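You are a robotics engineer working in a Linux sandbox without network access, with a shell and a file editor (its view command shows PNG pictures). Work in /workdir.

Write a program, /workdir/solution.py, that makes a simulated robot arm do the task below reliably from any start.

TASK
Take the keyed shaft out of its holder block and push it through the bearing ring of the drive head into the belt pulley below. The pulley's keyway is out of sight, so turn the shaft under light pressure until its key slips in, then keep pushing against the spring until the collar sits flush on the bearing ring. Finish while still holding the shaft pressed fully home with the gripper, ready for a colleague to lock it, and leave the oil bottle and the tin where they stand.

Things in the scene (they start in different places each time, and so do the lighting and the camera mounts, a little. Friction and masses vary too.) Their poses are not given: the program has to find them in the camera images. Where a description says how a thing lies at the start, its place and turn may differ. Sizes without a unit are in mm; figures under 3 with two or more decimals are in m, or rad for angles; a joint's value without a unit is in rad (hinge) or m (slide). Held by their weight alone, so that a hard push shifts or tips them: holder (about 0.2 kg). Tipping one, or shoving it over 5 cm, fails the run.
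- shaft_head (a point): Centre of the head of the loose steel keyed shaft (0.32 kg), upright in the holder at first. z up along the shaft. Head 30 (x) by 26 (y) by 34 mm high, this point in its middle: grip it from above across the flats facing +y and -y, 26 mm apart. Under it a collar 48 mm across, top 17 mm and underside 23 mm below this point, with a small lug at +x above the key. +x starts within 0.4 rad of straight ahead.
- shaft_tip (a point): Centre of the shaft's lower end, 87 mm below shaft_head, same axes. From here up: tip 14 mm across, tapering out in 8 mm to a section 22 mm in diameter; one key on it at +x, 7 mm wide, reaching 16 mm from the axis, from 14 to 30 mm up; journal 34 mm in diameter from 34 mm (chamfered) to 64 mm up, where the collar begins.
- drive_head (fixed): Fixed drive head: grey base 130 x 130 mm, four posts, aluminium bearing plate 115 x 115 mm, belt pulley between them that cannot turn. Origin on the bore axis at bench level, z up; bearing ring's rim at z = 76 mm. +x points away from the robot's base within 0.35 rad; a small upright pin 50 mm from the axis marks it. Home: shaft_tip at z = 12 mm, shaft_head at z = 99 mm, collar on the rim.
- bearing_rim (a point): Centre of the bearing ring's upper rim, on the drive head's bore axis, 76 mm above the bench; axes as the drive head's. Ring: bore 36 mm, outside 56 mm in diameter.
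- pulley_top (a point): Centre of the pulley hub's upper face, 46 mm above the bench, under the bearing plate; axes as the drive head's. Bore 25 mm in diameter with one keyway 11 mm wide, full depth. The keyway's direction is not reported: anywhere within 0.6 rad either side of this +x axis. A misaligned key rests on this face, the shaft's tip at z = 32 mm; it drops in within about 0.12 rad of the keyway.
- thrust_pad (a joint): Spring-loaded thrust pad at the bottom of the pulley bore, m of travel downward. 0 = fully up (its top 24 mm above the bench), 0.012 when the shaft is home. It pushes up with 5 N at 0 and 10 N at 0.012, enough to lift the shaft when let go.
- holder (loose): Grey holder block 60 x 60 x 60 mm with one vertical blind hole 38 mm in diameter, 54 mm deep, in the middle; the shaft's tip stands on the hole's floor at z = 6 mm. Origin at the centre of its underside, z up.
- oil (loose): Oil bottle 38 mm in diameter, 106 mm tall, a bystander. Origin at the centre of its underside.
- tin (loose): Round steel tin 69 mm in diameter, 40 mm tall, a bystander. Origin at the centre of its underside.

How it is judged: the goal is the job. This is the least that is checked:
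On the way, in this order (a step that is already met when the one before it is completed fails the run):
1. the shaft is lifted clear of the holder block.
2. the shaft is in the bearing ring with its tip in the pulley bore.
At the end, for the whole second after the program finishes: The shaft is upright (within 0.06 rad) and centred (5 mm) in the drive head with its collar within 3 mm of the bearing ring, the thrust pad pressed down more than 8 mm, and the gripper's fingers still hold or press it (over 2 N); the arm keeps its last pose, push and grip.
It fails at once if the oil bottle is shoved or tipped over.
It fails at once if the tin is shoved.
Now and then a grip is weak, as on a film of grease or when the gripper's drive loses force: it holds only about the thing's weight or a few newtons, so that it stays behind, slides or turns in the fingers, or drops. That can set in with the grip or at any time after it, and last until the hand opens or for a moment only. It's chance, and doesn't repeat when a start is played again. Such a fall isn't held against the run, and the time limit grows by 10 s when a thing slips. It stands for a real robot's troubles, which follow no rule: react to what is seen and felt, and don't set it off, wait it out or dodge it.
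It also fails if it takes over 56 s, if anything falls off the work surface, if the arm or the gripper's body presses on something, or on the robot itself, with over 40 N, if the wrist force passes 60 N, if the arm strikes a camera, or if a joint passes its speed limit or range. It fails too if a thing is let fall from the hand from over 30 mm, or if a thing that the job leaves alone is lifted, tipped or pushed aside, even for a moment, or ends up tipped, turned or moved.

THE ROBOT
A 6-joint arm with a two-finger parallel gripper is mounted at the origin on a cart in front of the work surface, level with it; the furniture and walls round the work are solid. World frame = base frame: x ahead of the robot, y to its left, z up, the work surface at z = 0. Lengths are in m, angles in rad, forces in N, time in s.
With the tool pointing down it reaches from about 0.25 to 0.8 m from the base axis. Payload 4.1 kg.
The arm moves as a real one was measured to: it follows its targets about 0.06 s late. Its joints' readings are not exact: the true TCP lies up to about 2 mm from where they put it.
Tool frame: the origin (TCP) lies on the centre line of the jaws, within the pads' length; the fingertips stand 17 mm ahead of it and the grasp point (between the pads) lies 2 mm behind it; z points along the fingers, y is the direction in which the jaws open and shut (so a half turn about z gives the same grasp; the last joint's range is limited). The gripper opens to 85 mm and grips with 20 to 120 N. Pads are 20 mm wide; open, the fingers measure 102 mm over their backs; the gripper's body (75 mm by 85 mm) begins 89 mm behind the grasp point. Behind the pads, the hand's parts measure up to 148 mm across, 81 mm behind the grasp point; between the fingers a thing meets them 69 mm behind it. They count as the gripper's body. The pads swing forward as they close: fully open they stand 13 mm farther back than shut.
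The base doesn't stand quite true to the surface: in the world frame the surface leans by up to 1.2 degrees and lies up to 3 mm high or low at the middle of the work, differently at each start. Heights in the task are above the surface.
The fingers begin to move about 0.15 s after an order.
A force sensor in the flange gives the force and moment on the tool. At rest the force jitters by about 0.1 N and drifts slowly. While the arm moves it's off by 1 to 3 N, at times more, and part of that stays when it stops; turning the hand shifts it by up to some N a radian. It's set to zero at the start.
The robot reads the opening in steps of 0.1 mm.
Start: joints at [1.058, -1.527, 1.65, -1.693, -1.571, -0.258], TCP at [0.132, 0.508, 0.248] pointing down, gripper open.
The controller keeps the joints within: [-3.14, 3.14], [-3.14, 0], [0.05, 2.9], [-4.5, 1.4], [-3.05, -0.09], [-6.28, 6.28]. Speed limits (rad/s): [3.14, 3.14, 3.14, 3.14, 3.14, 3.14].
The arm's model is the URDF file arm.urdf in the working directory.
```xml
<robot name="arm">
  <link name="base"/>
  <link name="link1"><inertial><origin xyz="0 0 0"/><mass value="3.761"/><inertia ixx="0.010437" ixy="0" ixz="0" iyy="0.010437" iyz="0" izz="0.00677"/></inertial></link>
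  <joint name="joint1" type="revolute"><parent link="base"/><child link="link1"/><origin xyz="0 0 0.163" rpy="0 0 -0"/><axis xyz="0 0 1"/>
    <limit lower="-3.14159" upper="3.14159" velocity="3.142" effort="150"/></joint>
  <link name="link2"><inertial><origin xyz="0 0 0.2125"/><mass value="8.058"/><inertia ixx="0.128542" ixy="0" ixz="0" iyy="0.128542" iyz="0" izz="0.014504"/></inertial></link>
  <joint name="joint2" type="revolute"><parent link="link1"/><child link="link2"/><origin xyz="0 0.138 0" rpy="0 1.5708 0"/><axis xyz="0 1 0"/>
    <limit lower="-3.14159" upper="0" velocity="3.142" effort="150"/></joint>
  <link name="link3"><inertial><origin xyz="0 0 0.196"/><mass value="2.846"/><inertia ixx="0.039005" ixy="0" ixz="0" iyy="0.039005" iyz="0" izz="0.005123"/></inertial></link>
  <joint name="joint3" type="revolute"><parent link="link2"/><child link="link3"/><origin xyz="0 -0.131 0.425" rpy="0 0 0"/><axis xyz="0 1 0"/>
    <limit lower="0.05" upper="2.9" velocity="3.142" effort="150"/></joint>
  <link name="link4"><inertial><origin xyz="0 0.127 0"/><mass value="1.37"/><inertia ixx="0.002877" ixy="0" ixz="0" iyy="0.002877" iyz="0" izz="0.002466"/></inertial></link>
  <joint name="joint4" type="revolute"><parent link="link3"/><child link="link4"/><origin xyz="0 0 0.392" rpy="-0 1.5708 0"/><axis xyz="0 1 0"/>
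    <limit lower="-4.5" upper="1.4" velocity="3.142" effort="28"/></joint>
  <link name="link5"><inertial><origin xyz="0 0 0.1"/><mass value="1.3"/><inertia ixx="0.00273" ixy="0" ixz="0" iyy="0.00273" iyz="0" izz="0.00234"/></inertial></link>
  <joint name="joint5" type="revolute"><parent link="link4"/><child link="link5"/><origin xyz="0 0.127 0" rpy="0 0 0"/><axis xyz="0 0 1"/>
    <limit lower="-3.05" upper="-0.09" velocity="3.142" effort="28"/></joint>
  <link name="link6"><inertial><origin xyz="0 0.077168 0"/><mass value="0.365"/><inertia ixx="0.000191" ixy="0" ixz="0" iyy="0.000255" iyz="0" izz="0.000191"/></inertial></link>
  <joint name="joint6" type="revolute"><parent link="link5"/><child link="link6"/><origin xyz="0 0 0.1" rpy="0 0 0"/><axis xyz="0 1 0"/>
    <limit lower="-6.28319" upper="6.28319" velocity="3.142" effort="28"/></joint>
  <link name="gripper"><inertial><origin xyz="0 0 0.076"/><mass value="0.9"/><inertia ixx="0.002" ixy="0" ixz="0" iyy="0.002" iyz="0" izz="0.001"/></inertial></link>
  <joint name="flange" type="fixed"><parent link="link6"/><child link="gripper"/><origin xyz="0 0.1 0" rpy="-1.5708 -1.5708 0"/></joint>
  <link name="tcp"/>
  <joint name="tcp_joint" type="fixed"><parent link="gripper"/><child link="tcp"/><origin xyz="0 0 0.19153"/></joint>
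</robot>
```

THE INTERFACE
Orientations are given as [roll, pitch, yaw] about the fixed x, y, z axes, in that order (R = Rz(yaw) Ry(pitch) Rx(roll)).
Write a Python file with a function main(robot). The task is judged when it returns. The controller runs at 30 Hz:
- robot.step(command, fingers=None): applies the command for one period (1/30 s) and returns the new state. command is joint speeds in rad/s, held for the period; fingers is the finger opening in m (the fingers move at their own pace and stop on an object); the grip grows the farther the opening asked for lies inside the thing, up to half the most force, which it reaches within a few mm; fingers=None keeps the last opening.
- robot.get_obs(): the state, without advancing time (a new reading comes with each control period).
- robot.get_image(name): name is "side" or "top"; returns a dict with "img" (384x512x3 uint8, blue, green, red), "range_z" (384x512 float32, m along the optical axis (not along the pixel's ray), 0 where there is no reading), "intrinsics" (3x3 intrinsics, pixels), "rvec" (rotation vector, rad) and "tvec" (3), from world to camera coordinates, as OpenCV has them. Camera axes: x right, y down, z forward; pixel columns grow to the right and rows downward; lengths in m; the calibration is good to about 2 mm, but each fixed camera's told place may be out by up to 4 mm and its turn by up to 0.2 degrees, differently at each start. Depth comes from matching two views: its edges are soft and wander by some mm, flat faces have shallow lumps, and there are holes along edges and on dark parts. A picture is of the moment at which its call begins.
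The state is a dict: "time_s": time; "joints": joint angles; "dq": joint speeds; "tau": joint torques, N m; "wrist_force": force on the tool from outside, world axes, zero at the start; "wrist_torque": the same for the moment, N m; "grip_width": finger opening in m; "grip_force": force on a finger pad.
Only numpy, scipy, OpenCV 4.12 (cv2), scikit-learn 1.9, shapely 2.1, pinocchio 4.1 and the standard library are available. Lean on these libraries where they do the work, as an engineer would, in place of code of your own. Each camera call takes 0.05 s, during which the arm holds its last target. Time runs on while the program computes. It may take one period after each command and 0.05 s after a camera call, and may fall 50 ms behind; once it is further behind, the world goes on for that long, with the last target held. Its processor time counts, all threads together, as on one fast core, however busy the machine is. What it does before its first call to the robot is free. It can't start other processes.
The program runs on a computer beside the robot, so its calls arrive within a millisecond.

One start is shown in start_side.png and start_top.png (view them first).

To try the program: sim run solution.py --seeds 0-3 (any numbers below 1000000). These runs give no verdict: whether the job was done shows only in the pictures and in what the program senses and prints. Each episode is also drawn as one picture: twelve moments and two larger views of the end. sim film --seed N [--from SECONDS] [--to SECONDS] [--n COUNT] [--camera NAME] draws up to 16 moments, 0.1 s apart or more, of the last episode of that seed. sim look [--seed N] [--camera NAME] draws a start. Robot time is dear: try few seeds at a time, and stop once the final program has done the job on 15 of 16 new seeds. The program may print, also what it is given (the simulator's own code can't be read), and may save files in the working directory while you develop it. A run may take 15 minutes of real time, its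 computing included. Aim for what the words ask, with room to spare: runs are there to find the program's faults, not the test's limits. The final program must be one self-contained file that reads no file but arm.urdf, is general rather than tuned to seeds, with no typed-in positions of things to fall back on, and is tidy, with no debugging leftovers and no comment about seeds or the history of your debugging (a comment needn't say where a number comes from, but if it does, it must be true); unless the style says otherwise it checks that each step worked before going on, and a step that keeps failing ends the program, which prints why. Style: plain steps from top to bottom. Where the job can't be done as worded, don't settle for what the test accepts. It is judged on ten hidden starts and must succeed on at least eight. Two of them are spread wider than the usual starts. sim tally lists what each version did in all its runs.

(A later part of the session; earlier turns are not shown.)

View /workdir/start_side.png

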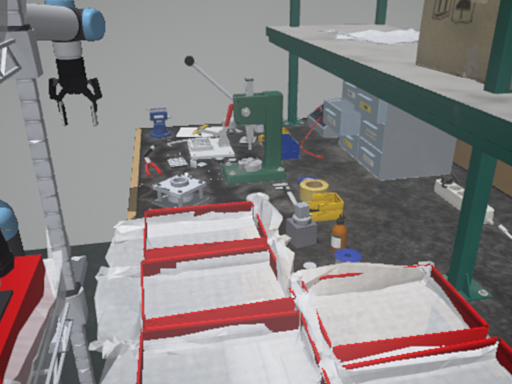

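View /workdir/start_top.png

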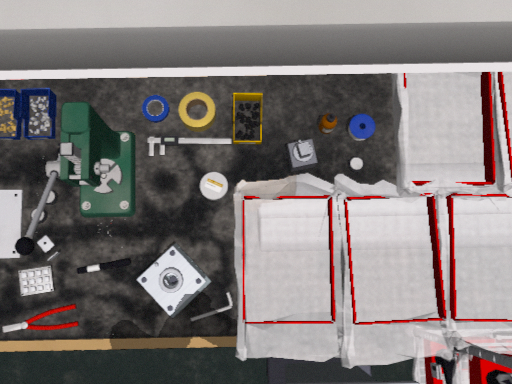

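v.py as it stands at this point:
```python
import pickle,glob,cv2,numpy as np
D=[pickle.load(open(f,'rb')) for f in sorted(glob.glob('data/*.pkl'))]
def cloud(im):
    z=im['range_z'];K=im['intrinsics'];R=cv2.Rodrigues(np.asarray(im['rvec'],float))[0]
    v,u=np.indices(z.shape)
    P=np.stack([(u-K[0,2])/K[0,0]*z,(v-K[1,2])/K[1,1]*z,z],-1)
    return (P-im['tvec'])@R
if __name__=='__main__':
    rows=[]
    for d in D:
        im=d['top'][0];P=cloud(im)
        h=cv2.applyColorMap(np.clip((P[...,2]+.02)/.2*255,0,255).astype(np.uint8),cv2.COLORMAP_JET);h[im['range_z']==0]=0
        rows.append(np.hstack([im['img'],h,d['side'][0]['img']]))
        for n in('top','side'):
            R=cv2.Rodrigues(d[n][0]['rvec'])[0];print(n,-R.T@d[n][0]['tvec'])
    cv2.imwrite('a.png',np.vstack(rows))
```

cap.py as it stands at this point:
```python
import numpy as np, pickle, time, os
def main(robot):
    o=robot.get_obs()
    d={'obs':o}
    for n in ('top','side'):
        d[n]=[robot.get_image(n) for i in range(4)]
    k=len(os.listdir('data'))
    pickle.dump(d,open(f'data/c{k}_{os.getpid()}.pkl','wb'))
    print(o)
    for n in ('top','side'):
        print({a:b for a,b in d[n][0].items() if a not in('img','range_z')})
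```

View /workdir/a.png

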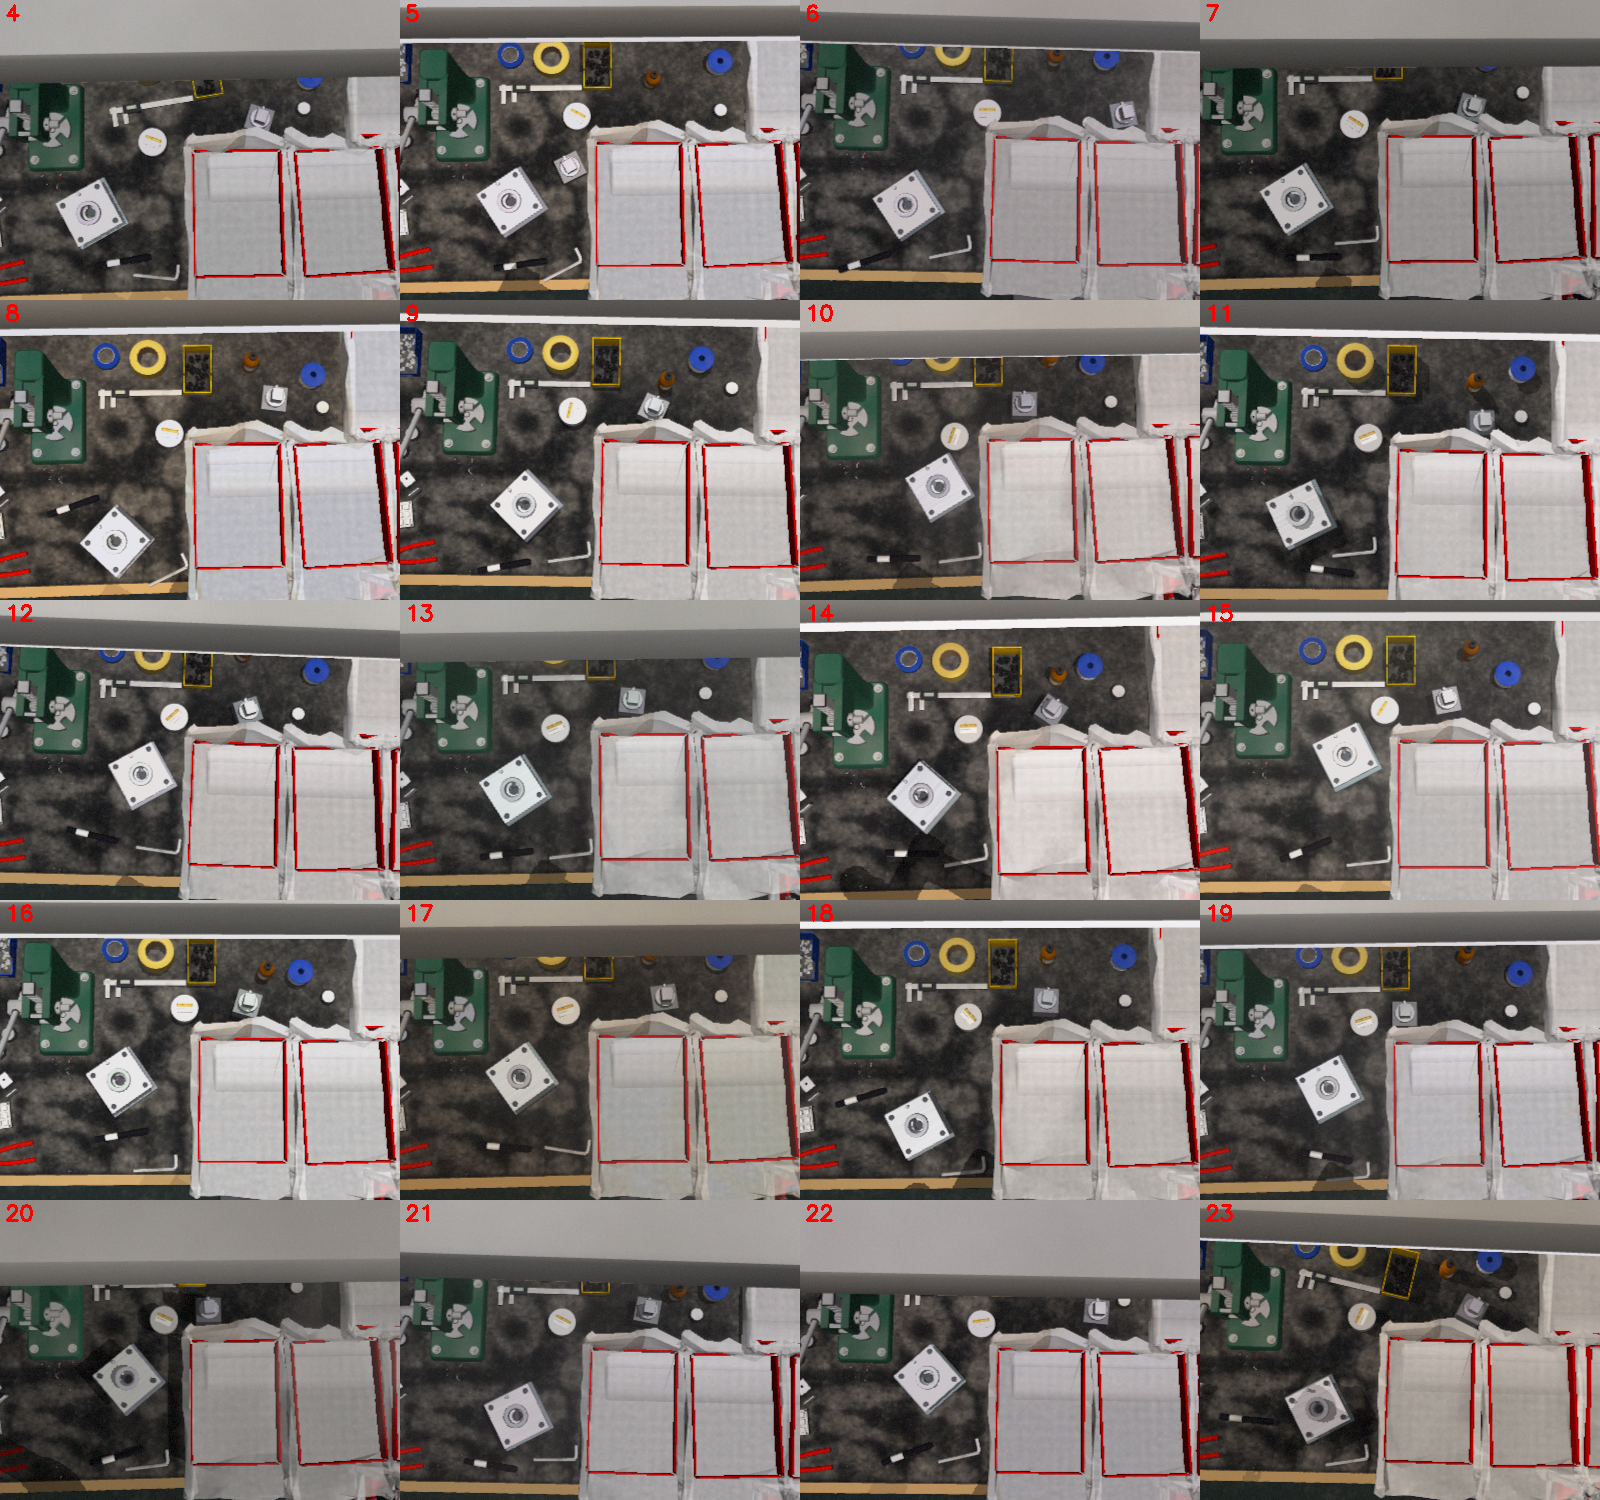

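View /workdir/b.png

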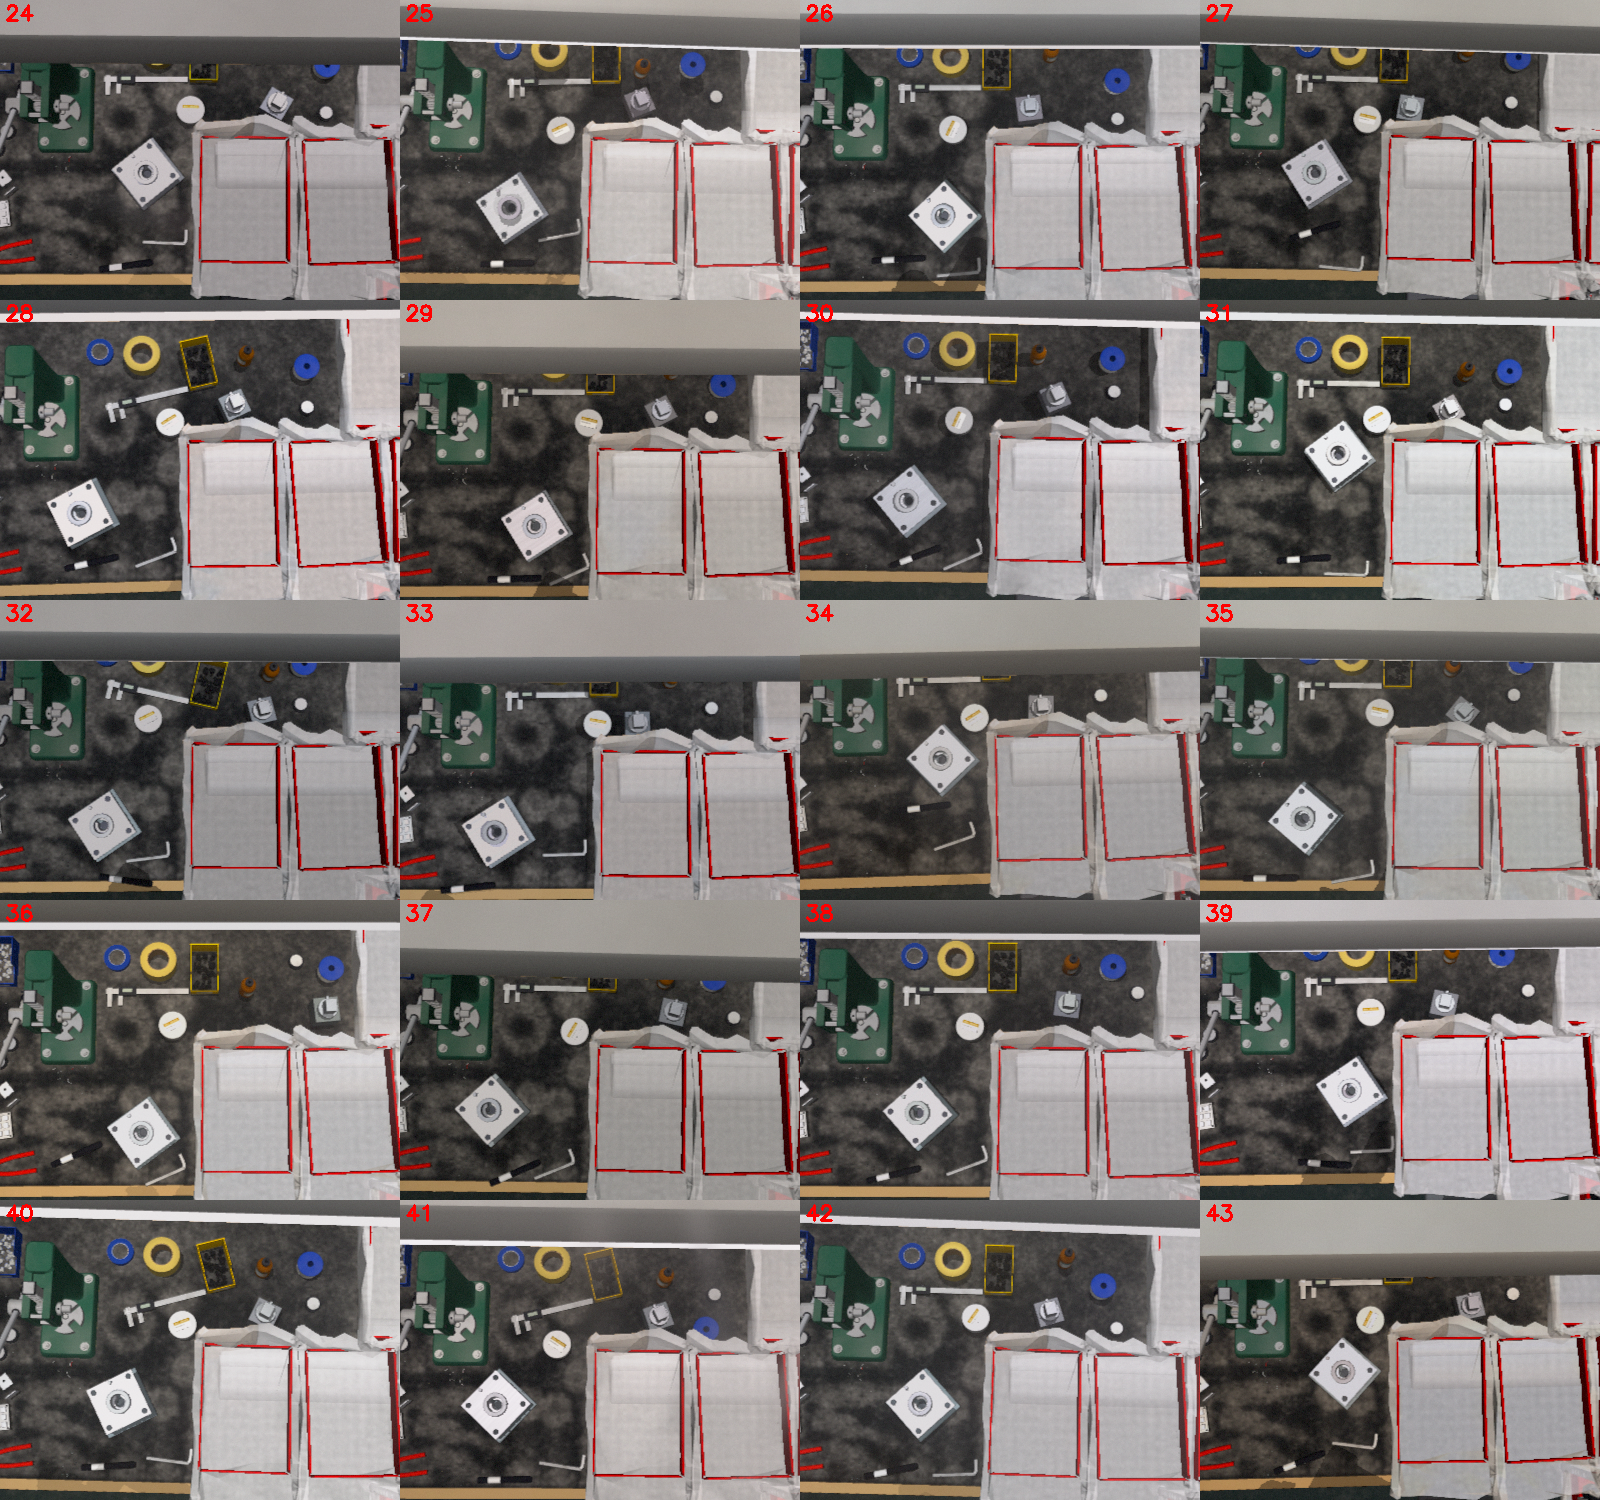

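```bash
cd /workdir; cat > v3.py <<'E'
from v import *
np.set_printoptions(linewidth=250,precision=3,suppress=True)
P=np.vstack([cloud(d[n][0])[d[n][0]['range_z']>0] for d in D for n in('top','side')])
def view(a,b,c,lo,hi,clo,chi):
    S=500;im=np.zeros((int((hi[1]-lo[1])*S),int((hi[0]-lo[0])*S),3),np.uint8)
    o=np.argsort(P[:,c]);Q=P[o]
    u=((Q[:,a]-lo[0])*S).astype(int);v=((hi[1]-Q[:,b])*S).astype(int)
    k=(u>=0)&(v>=0)&(u<im.shape[1])&(v<im.shape[0])&(Q[:,c]<chi)&(Q[:,c]>clo)
    col=cv2.applyColorMap(np.clip((Q[k,c]-clo)/(chi-clo)*255,0,255).astype(np.uint8)[:,None],cv2.COLORMAP_JET)[:,0]
    im[v[k],u[k]]=col
    for x in np.arange(np.ceil(lo[0]*10),hi[0]*10)/10: cv2.line(im,(int((x-lo[0])*S),0),(int((x-lo[0])*S),2000),(80,80,80));cv2.putText(im,f'{x:.1f}',(int((x-lo[0])*S),12),0,.4,(255,255,255))
    for y in np.arange(np.ceil(lo[1]*10),hi[1]*10)/10: cv2.line(im,(0,int((hi[1]-y)*S)),(2000,int((hi[1]-y)*S)),(80,80,80));cv2.putText(im,f'{y:.1f}',(0,int((hi[1]-y)*S)),0,.4,(255,255,255))
    return im
cv2.imwrite('a.png',np.hstack([view(0,1,2,(-.2,-.6),(1.3,1.0),-.05,.7),view(0,2,1,(-.2,-.2),(1.3,1.4),-.5,.9)]))
H=[(351,152),(345,152),(287,164),(321,157)];Dr=[(166,237),(164,240),(157,289),(175,256)]
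d=D[0];im=dict(d['top'][0]);im['range_z']=np.median([i['range_z'] for i in d['top']],0);Z=cloud(im)[...,2]*1000
print(Z[135:175,332:368].round().astype(int))
print(Z[237,130:202].round().astype(int))
E
python v3.py
```

View /workdir/a.png

```text
Traceback (most recent call last):
  File "/workdir/v3.py", line 14, in <module>
    cv2.imwrite('a.png',np.hstack([view(0,1,2,(-.2,-.6),(1.3,1.0),-.05,.7),view(0,2,1,(-.2,-.2),(1.3,1.4),-.5,.9)]))
                        ~~~~~~~~~^^^^^^^^^^^^^^^^^^^^^^^^^^^^^^^^^^^^^^^^^^^^^^^^^^^^^^^^^^^^^^^^^^^^^^^^^^^^^^^^^^
ValueError: all the input array dimensions except for the concatenation axis must match exactly, but along dimension 0, the array at index 0 has size 800 and the array at index 1 has size 799
```

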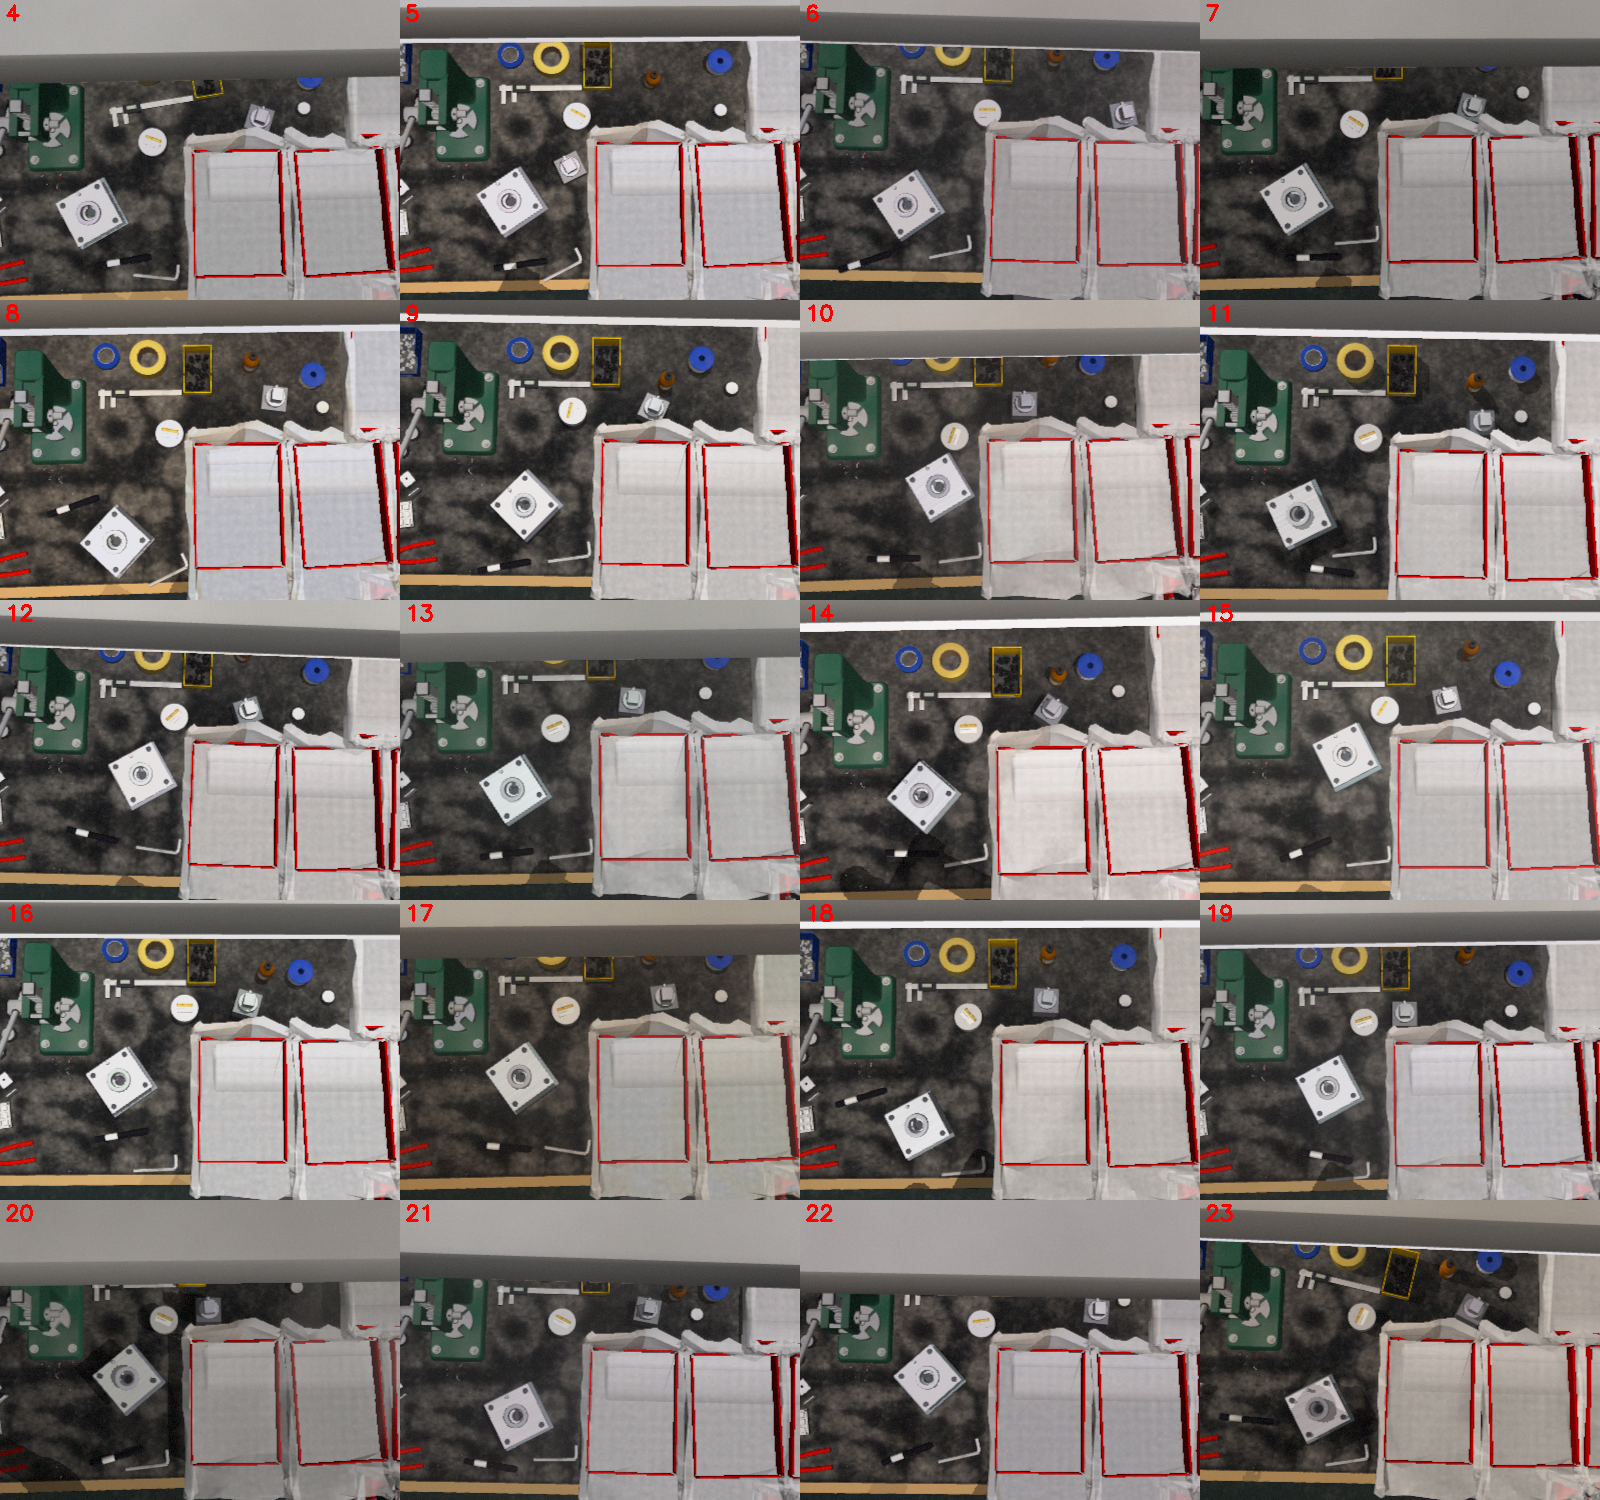

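```bash
cd /workdir; sed -i 's/int((hi\[1\]-lo\[1\])\*S)/800/' v3.py; python v3.py
```

View /workdir/a.png

```text
[[ 4  1  2 ... 18 13 12]
 [ 2  4  3 ...  8  7  5]
 [ 4  4  4 ...  1  0 -2]
 ...
 [ 2 -1  0 ... -2 -2  2]
 [-1 -3 -2 ...  1  1  1]
 [-3 -1  4 ...  1 -2  0]]
[-2 -1 14 34 44 55 60 58 59 59 60 59 57 57 58 61 60 60 59 59 59 64 65 67 70 68 63 57 48 42 35 27 23 18 20 19 21 20 22 28 36 41 59 68 70 68 67 62 59 60 60 56 59 58 55 57 57 57 59 61 61 61 60 59 59 55 50 49 36 23 13  7]
```

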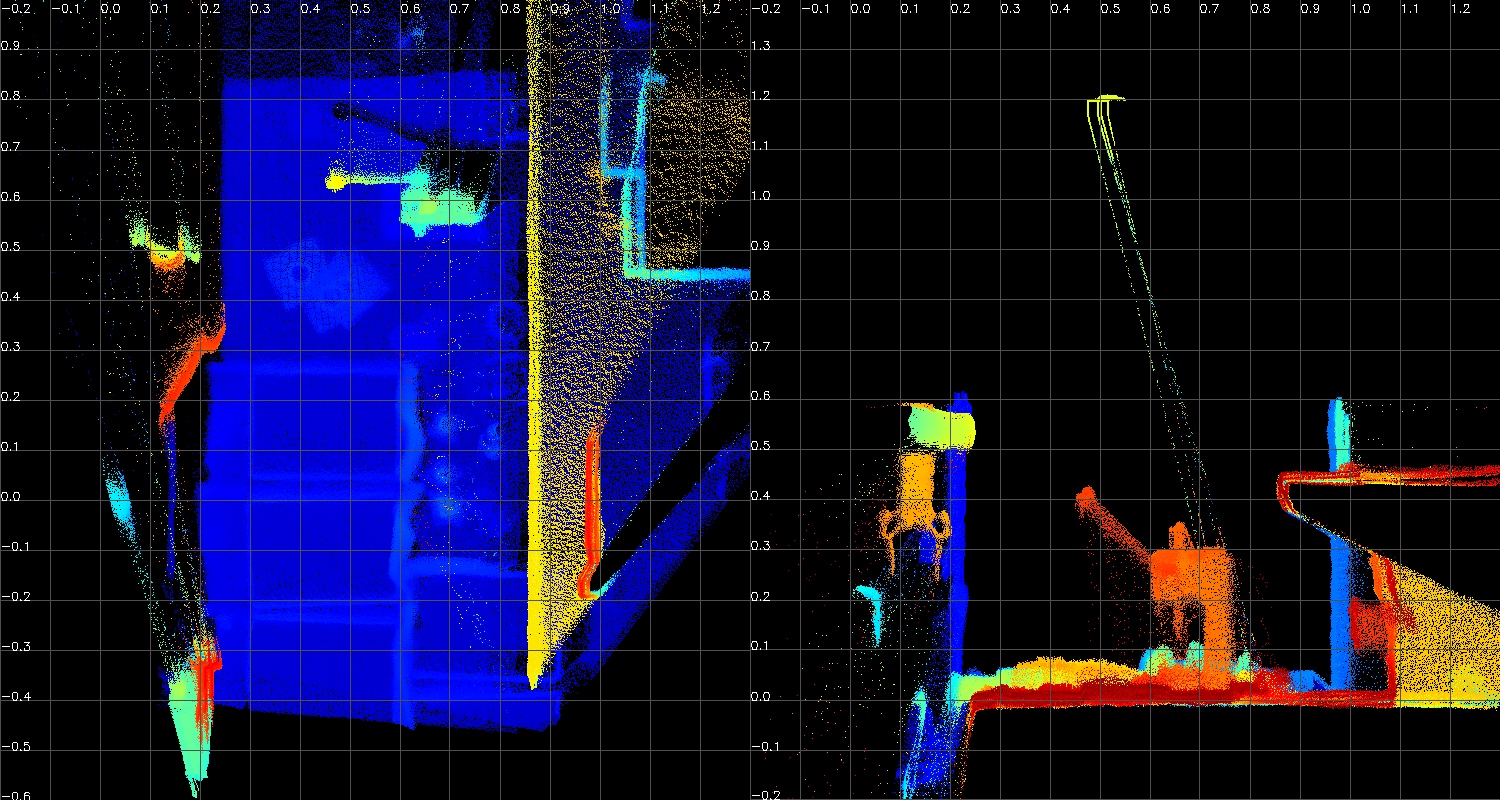

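```bash
cd /workdir; cat > cap.py <<'E'
import numpy as np, pickle, os
def main(robot):
    d={}
    for n in ('top','side'):
        d[n]=[robot.get_image(n) for i in range(4)]
    f=f'data/d{os.getpid()}.pkl'
    pickle.dump(d,open(f,'wb'));print(f)
E
sim run cap.py --seeds 5,6,9,14,20,22,31,33,34,35 | grep -v peaks
python - <<'E'
from v import *
np.set_printoptions(linewidth=250,threshold=100000)
d=D[0];im=dict(d['top'][0]);im['range_z']=np.median([i['range_z'] for i in d['top']],0);Z=cloud(im)[...,2]*1000
print(Z[135:175,332:368].round().astype(int))
E
```

```text
seed 5: ran (1.7 s)
  printed:
    data/d1653.pkl
seed 6: ran (1.7 s)
  printed:
    data/d1654.pkl
seed 9: ran (1.7 s)
  printed:
    data/d1656.pkl
seed 14: ran (1.7 s)
  printed:
    data/d1655.pkl
seed 20: ran (1.7 s)
  printed:
    data/d1685.pkl
seed 22: ran (1.7 s)
  printed:
    data/d1688.pkl
seed 31: ran (1.7 s)
  printed:
    data/d1691.pkl
seed 33: ran (1.7 s)
  printed:
    data/d1699.pkl
seed 34: ran (1.7 s)
  printed:
    data/d1717.pkl
seed 35: ran (1.7 s)
  printed:
    data/d1725.pkl
10 run
[[   4    1    2    5    2    6    1    2    0    6    3    1    0    1    1    3    3    0    1    6    7    8   10   15   18   24   24   26   27   28   26   26   20   18   13   12]
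 [   2    4    3    2    2    6    2    4    3    2    3   -1    2    2    2    2   -1    0   -1    2    1    3   10    8   12   15   16   18   20   23   18   18   11    8    7    5]
 [   4    4    4    4    5    5    2    4    2    8    8    8    6    1    3    0    1    2    0    0    1    1    1    3    6    8    9    9   10   13    9    4    4    1    0   -2]
 [   5    1   -3   -1    3    6    1    5    8   14   18   19   14   10    9    5    4    0   -1    1   -2   -1   -2    2    0    5    3    2    3    2    2    2   -3    2   -2   -1]
 [   2    2    1    2    0    0    3    7   16   28   33   36   37   31   19   14   11    7    5    2    4    3    0   -1    2    1    0   -1    0    1   -1   -2   -2   -1   -1   -2]
 [   0   -1   -1    3    3    0    4   14   21   33   45   48   46   46   34   31   23   18   15   12   10   12   11    4    3   -1   -3    1   -4   -2   -1   -4   -4   -4   -4   -3]
 [   3    1   -1   -1    3    3    7   19   25   47   47   54   55   52   50   49   44   41   35   28  721 1399   21   12    4   -2   -3   -3    0   -2    1    0   -2   -2   -2   -3]
 [   2    1    1    4    3    7   13   28   38   49   52   57   58   56   57   58   58   57   53   52  730   47   41   22   11    3    0    0   -1    1   -3    1   -2   -4   -3   -5]
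 [   1   -1    2    1    0    9   19   33   42   48   58   56   57   57   63   62   67   73  740  744   76   66   53   47   26   10    1    4    1   -1   -4   -3   -1   -2    0   -1]
 [   1    1    3    2    5   13   21   35   48   55   58   59   59   65   66   71   76  747   97   94   95   88  739 1399   46   30   16   12    5    3    1   -4   -3    0   -3   -3]
 [   2    3    1   -2    6   17   29   41   53   57   60   58   66   70   73   77   93   99   96  100  103   97   93   86  740 1399 1399 1399   24   17    8    4    3    1   -1    1]
 [   2    3    3    8   10   19   37   47   51   58   64   65   71   72   78   83   91  100  103  106  103  102  103   97   92   84  737 1399   48  716  713   14   13    7   -2   -2]
 [  -3    2    1    5   12   28   40   49   56   59   65   69   72   75   80   87   92  100  104  103  106  108  104  104  102   99   93   84   64   49   38  716  711   11    5    0]
 [   0    0    1    5   15   25   39   50   60   63   68   70   72   74   81   90   98   98  104  106  106  103  108  104  106  102   99   87   75   60   49   43   25   14    1    1]
 [   1    1    4    5   20   32   46   53   60   62   68   72   72   76   81   92  101  105  104  109  104  106  106  106  104  108  101   90   75   63   52   38   26   11    5    1]
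 [   1    0    2    5   23   34   46   54   59   66   65   72   76   79   87   97  100  106  104  105  106  107  105  107  107  105  100   89   73   59   50   40   23   10    3   -2]
 [  -1    0    3   13   24   39   51   54   60   63   69   72   73   80   86   98  102  105  108  110  108  109  106  105  107  107   97   86   67   59   51   31   17    6    1   -1]
 [  -1    4    7   12   26   42   53   55   57   63   66   71   74   83   89   97  102  107  108  105  108  106  107  105  106  105   98   83   68   59   46   29   14    3    1    1]
 [   2    3   11   19   31   42   49   57   59   67   69   75   76   85   90  100  102  105  107  105  108  108  108  106  106  101   93   82   63   51   38   22    8    3    1    0]
 [  -1    3   10   22   37   46   51   55   59   63   69   72   78   82   92   95  103  102  105  108  108  108  107  108  106  103   93   80   63   51   33   15    5    1   -3    0]
 [   2    5   12   28   38   46   52   59   59   64   67   70   79   78   90   95   98  101  103  102  103  106  104  107  105   96   88   73   61   46   29   12    1    3    1   -1]
 [   0    5   19   29   42   48   54   55   57   61   66   70   75   80   85   89   92   93   97   98   98  102  104  104  102   93   85   74   56   35   22    8    3    1   -1   -2]
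 [   2   10   23   35   42   56   55   55   58   61   63   71   74   78   81   83   84   88   86   92   94   99  102   98   95   86   77   64   53   37   16    6   -2    1    1    1]
 [   6   13   27   38   50   55   57   55   59   61   63   66   71   74   76   79   81   80   83   86   92   87   93   89   89   86   73   62   49   27   15    5    2   -1   -1   -3]
 [   6   18   34   47   52   58   56   54   55   54   62   65   69   71   75   75   77   74   80   82   85   85   87   83   80   74   68   56   39   20    9    3   -2    2    2   -2]
 [  11   24   35   49   52   56   57   59   59   58   57   63   66   70   75   75   74   75   77   79   77   76   82   78   77   69   63   48   34   17    6    1    3    2    1   -1]
 [  14   28   38   50   51   56   59   56   58   59   60   62   63   67   64   70   68   75   72   74   74   74   77   72   71   65   57   43   29   13    5    2    2   -4    0    1]
 [  15   29   36   47   52   56   56   55   58   60   57   55   59   63   65   69   69   69   71   71   72   69   71   67   67   61   50   39   22    7    4   -2    3   -3   -3    2]
 [  19   27   37   41   45   52   51   51   56   55   58   56   60   60   61   63   61   68   65   70   67   68   68   65   61   53   49   29   14    7    4    1    2   -3    0   -2]
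 [  18   26   30   35   35   39   44   46   50   55   55   57   59   57   62   61   63   66   62   62   65   63   65   61   58   52   44   26   13    6    0    2   -1    0    0    0]
 [  13   15   22   22   26   29   36   37   43   46   48   51   53   54   58   57   62   59   62   63   61   64   62   61   53   50   34   24    9    4    3    2    1    1    2    2]
 [   8   12   15   13   20   22   27   29   34   39   42   45   48   49   53   56   56   60   59   59   60   60   58   59   51   44   30   14    8    4    1    1    2    3    0    2]
 [   4    5    8    7   11   14   18   23   27   32   36   37   42   43   51   51   56   57   57   58   58   58   55   53   47   37   24   10    6    3    1    1    0    1    3   -2]
 [  -2    1    4    6    6    7   10   16   15   21   27   28   33   39   40   46   48   54   55   55   59   58   58   50   46   26   17   11    3    4    4    2    0    1    3    0]
 [   3    0    2    2    2    4    4    6   12   12   19   19   21   27   35   35   44   45   45   51   50   54   55   47   31   21   11    3    4    1    2   -1    0    1    1    1]
 [  -3   -1   -1   -1    3    0    1    0    4    5    5   10   16   17   25   31   33   37   42   49   45   45   42   35   22   11    7    5    0    3    1    3    1   -2    2    1]
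 [  -3   -1   -4    1   -4    0    0    3    2    3    6    7    9    9   12   20   26   29   31   37   38   34   29   18   12   10    3    1    2    1    2    0   -1    2    3   -1]
 [   2   -1    0   -2   -1    0    0    1    1   -2    3    1    3    6    7   15   14   16   22   23   23   21   16    8    4    7    3    2    0    1    6    6    1   -2   -2    2]
 [  -1   -3   -2   -1   -1   -1   -4    2    1   -2   -2    0    1    4    2    4    9    8   10   12   14   13    6    2    3   -1    2    0    1    3    3    3    4    1    1    1]
 [  -3   -1    4    4    3    1    0   -2   -4    0   -3   -4    1    0    2   -2    0    4    3    5    3    8    2    0    7    1    0   -1    1    1    4    4   -1    1   -2    0]]
```

```bash
cd /workdir; cat > per.py <<'E'
import cv2
import numpy as np
from scipy import ndimage, optimize
from scipy.spatial.transform import Rotation

UP = np.array([0.0, 0.0, 1.0])
CELL = 0.003
MAP_LOW, MAP_HIGH = np.array([0.2, -0.5]), np.array([0.85, 0.75])

def turn(angle):
    return Rotation.from_rotvec(angle * UP).as_matrix()

def wrap(angle, period=2 * np.pi):
    return (angle + period / 2) % period - period / 2

class View:
    def __init__(self, shots):
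        self.grey = np.mean([cv2.cvtColor(s["img"], cv2.COLOR_BGR2GRAY) for s in shots], axis=0, dtype=np.float32)
        depths = np.array([s["range_z"] for s in shots])
        self.valid = (depths.min(axis=0) > 0) & (np.ptp(depths, axis=0) < 0.04)
        self.depth = depths.mean(axis=0)
        self.K = np.asarray(shots[0]["intrinsics"])
        self.R = Rotation.from_rotvec(np.ravel(shots[0]["rvec"])).as_matrix()
        self.t = np.ravel(shots[0]["tvec"])

    def rebase(self, bench):
        self.R, self.t = self.R @ bench[:3, :3], self.R @ bench[:3, 3] + self.t

    @property
    def eye(self):
        return -self.R.T @ self.t

    def points(self):
        v, u = np.nonzero(self.valid)
        rays = np.column_stack([u, v, np.ones(len(u))]) @ np.linalg.inv(self.K).T
        return (rays * self.depth[v, u, None] - self.t) @ self.R

    def pixels(self, points):
        p = (points @ self.R.T + self.t) @ self.K.T
        return p[..., :2] / p[..., 2:]

def find_bench(view):
    p = view.points()
    dark = view.grey[view.valid] < 110
    p = p[dark & (abs(p[:, 2]) < 0.025) & (p[:, 0] > 0.27) & (p[:, 0] < 0.85)][::4]
    A = np.column_stack([p[:, :2], np.ones(len(p))])
    a, b, c = optimize.least_squares(lambda w: A @ w - p[:, 2], np.zeros(3), jac=lambda w: A, loss="cauchy", f_scale=0.002).x
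    bench = np.eye(4)
    bench[:3, :3] = Rotation.from_rotvec([b, -a, 0]).as_matrix()
    bench[2, 3] = c
    return bench

def height_map(view):
    p = view.points()
    p = p[np.all((p[:, :2] > MAP_LOW) & (p[:, :2] < MAP_HIGH), axis=1) & (p[:, 2] < 0.45)]
    heights = np.full(np.ceil((MAP_HIGH - MAP_LOW) / CELL).astype(int), np.nan, np.float32)
    np.fmax.at(heights, tuple(((p[:, :2] - MAP_LOW) / CELL).astype(int).T), p[:, 2])
    return heights

def match_profile(heights, profile):
    score = np.ones_like(heights)
    seen = np.isfinite(heights).astype(np.float32)
    for inner, outer, low, high in profile:
        n = int(outer / CELL)
        r = CELL * np.hypot(*np.mgrid[-n:n + 1, -n:n + 1])
        ring = ((r >= inner) & (r <= outer)).astype(np.float32)
        fits = ((heights > low) & (heights < high)).astype(np.float32)
        score *= cv2.filter2D(fits, -1, ring) / np.maximum(cv2.filter2D(seen, -1, ring), 0.5 * ring.sum())
    score = ndimage.gaussian_filter(score, 1)
    cell = np.unravel_index(score.argmax(), score.shape)
    s2=score.copy(); s2[max(0,cell[0]-12):cell[0]+12,max(0,cell[1]-12):cell[1]+12]=0
    return MAP_LOW + CELL * (np.array(cell) + 0.5), score.max(), s2.max()

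DRIVE_PROFILE = [(0, 0.009, 0.005, 0.052), (0.022, 0.052, 0.050, 0.082), (0.092, 0.100, -0.02, 0.045)]
SHAFT_PROFILE = [(0, 0.010, 0.096, 0.118), (0.022, 0.029, 0.045, 0.090), (0.044, 0.052, -0.02, 0.048)]

def box(x0, x1, half_y):
    return np.array([[x0, -half_y], [x1, -half_y], [x1, half_y], [x0, half_y]])

def disc(radius, x=0.0, y=0.0, n=20):
    a = np.linspace(0, 2 * np.pi, n, endpoint=False)
    return np.column_stack([x + radius * np.cos(a), y + radius * np.sin(a)])

ZOOM=4
def draw(view, prisms, pose, corner, size):
    """labels"""
    labels = np.zeros((size * ZOOM, size * ZOOM), np.uint8)
    c,s=np.cos(pose[2]),np.sin(pose[2])
    label = 0
    eye=view.eye
    for outline, low, high in prisms:
        xy = outline @ np.array([[c, s], [-s, c]]) + pose[:2]
        n = len(xy)
        rings = np.dstack([np.stack([xy, xy]), np.repeat([[low], [high]], n, axis=1)])
        px = np.rint(((view.pixels(rings) - corner + 0.5) * ZOOM - 0.5) * 16).astype(np.int32)
        edge = np.roll(xy, -1, axis=0) - xy
        facing = edge[:, 1] * (eye[0] - xy[:, 0]) > edge[:, 0] * (eye[1] - xy[:, 1])
        if high>low:
          for i in np.flatnonzero(facing):
            j = (i + 1) % n
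            cv2.fillConvexPoly(labels, px[[0, 0, 1, 1], [i, j, j, i]], label + 1 + int(4 * i // n), shift=4)
        label += 5
        cv2.fillConvexPoly(labels, px[1], label, shift=4)
    return labels
E
cat > t1.py <<'E'
from per import *
from v import D
import time
np.set_printoptions(linewidth=250,precision=4,suppress=True)
tiles=[];t2=[]
for d in D:
    t=time.process_time()
    top=View(d['top']);side=View(d['side']);b=find_bench(top);b2=find_bench(side);top.rebase(b);side.rebase(b)
    h=height_map(top)
    dr=match_profile(h,DRIVE_PROFILE);sh=match_profile(h,SHAFT_PROFILE)
    print(b[:2,2],b2[:2,2],np.array([(b@[.55,.3,0,1])[2],(b2@[.55,.3,0,1])[2]]),dr[0],np.array(dr[1:]),sh[0],np.array(sh[1:]),round(time.process_time()-t,2))
    for T,c,z,w in((tiles,sh[0],.11,.045),(t2,dr[0],.062,.09)):
      g=np.linspace(w,-w,320);X,Y=np.meshgrid(g,g,indexing='ij')
      px=top.pixels(np.dstack([X+c[0],Y+c[1],X*0+z])).astype(np.float32)
      a=cv2.remap(top.grey,px[...,0],px[...,1],cv2.INTER_CUBIC);T.append(cv2.normalize(a,None,0,255,cv2.NORM_MINMAX))
for T,f in((tiles,'a.png'),(t2,'b.png')):
    T+=[T[0]*0]*(-len(T)%5)
    cv2.imwrite(f,np.vstack([np.hstack(T[i:i+5]) for i in range(0,len(T),5)]))
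E
python t1.py
```

View /workdir/a.png

View /workdir/b.png

```text
[-0.0191 -0.0026] [-0.0187 -0.0003] [-0.0019 -0.0067] [0.5075 0.4315] [0.9944 0.4537] [ 0.7025 -0.0215] [0.9498 0.2064] 0.46
[ 0.0173 -0.0007] [0.0166 0.0009] [0.004  0.0013] [0.4865 0.4225] [0.9919 0.4892] [ 0.6935 -0.0095] [0.9237 0.2678] 0.49
[ 0.0007 -0.0113] [ 0.0003 -0.0142] [0.0082 0.0044] [0.4025 0.4555] [0.9921 0.5005] [0.6965 0.1495] [0.7457 0.2328] 0.53
[-0.0046 -0.0154] [-0.0047 -0.0154] [0.0022 0.0044] [0.4655 0.4075] [0.9937 0.4713] [0.6935 0.0505] [0.8794 0.1434] 0.56
[ 0.0012 -0.016 ] [-0.0031 -0.0195] [0.0005 0.0055] [0.4595 0.4615] [0.9941 0.4671] [0.5405 0.3205] [0.8591 0.2132] 0.52
[ 0.0126 -0.0026] [ 0.0112 -0.0035] [0.0086 0.0067] [0.4295 0.4615] [0.9946 0.4328] [ 0.6635 -0.0605] [0.6342 0.254 ] 0.45
[-0.0084  0.0077] [-0.0109  0.0086] [ 0.0037 -0.0008] [0.4865 0.4375] [0.9925 0.4451] [0.6845 0.1255] [0.6839 0.1728] 0.43
[0.0123 0.0074] [0.0151 0.0035] [0.0022 0.0019] [0.4445 0.4435] [0.9956 0.4782] [0.6875 0.1315] [0.6067 0.2198] 0.59
[-0.0108  0.0141] [-0.0136  0.0152] [0.0034 0.0001] [0.5075 0.4045] [0.9898 0.462 ] [0.6755 0.2065] [0.6986 0.1935] 0.51
[0.0071 0.0048] [0.0084 0.005 ] [0.0036 0.0023] [0.5255 0.4225] [0.9938 0.4982] [0.6935 0.0085] [0.8664 0.1669] 0.52
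[-0.0224 -0.0091] [-0.0193 -0.0033] [ 0.0064 -0.0016] [0.5645 0.3895] [0.9904 0.4768] [0.6785 0.1195] [0.61   0.1655] 0.46
[0.0157 0.0035] [0.0189 0.0038] [-0.0019  0.001 ] [0.4055 0.5125] [0.9946 0.4719] [0.6665 0.1675] [0.4952 0.1936] 0.54
[ 0.0025 -0.0012] [ 0.0069 -0.004 ] [ 0.0034 -0.0017] [0.5435 0.3805] [0.9877 0.4842] [0.6635 0.1375] [0.5344 0.157 ] 0.44
[ 0.0044 -0.0111] [ 0.0088 -0.0063] [ 0.0034 -0.0001] [0.4145 0.4735] [0.9958 0.4835] [0.6755 0.0895] [0.6823 0.2173] 0.4
[ WARN:0@2.591] global loadsave.cpp:1063 imwrite_ Unsupported depth image for selected encoder is fallbacked to CV_8U.
```

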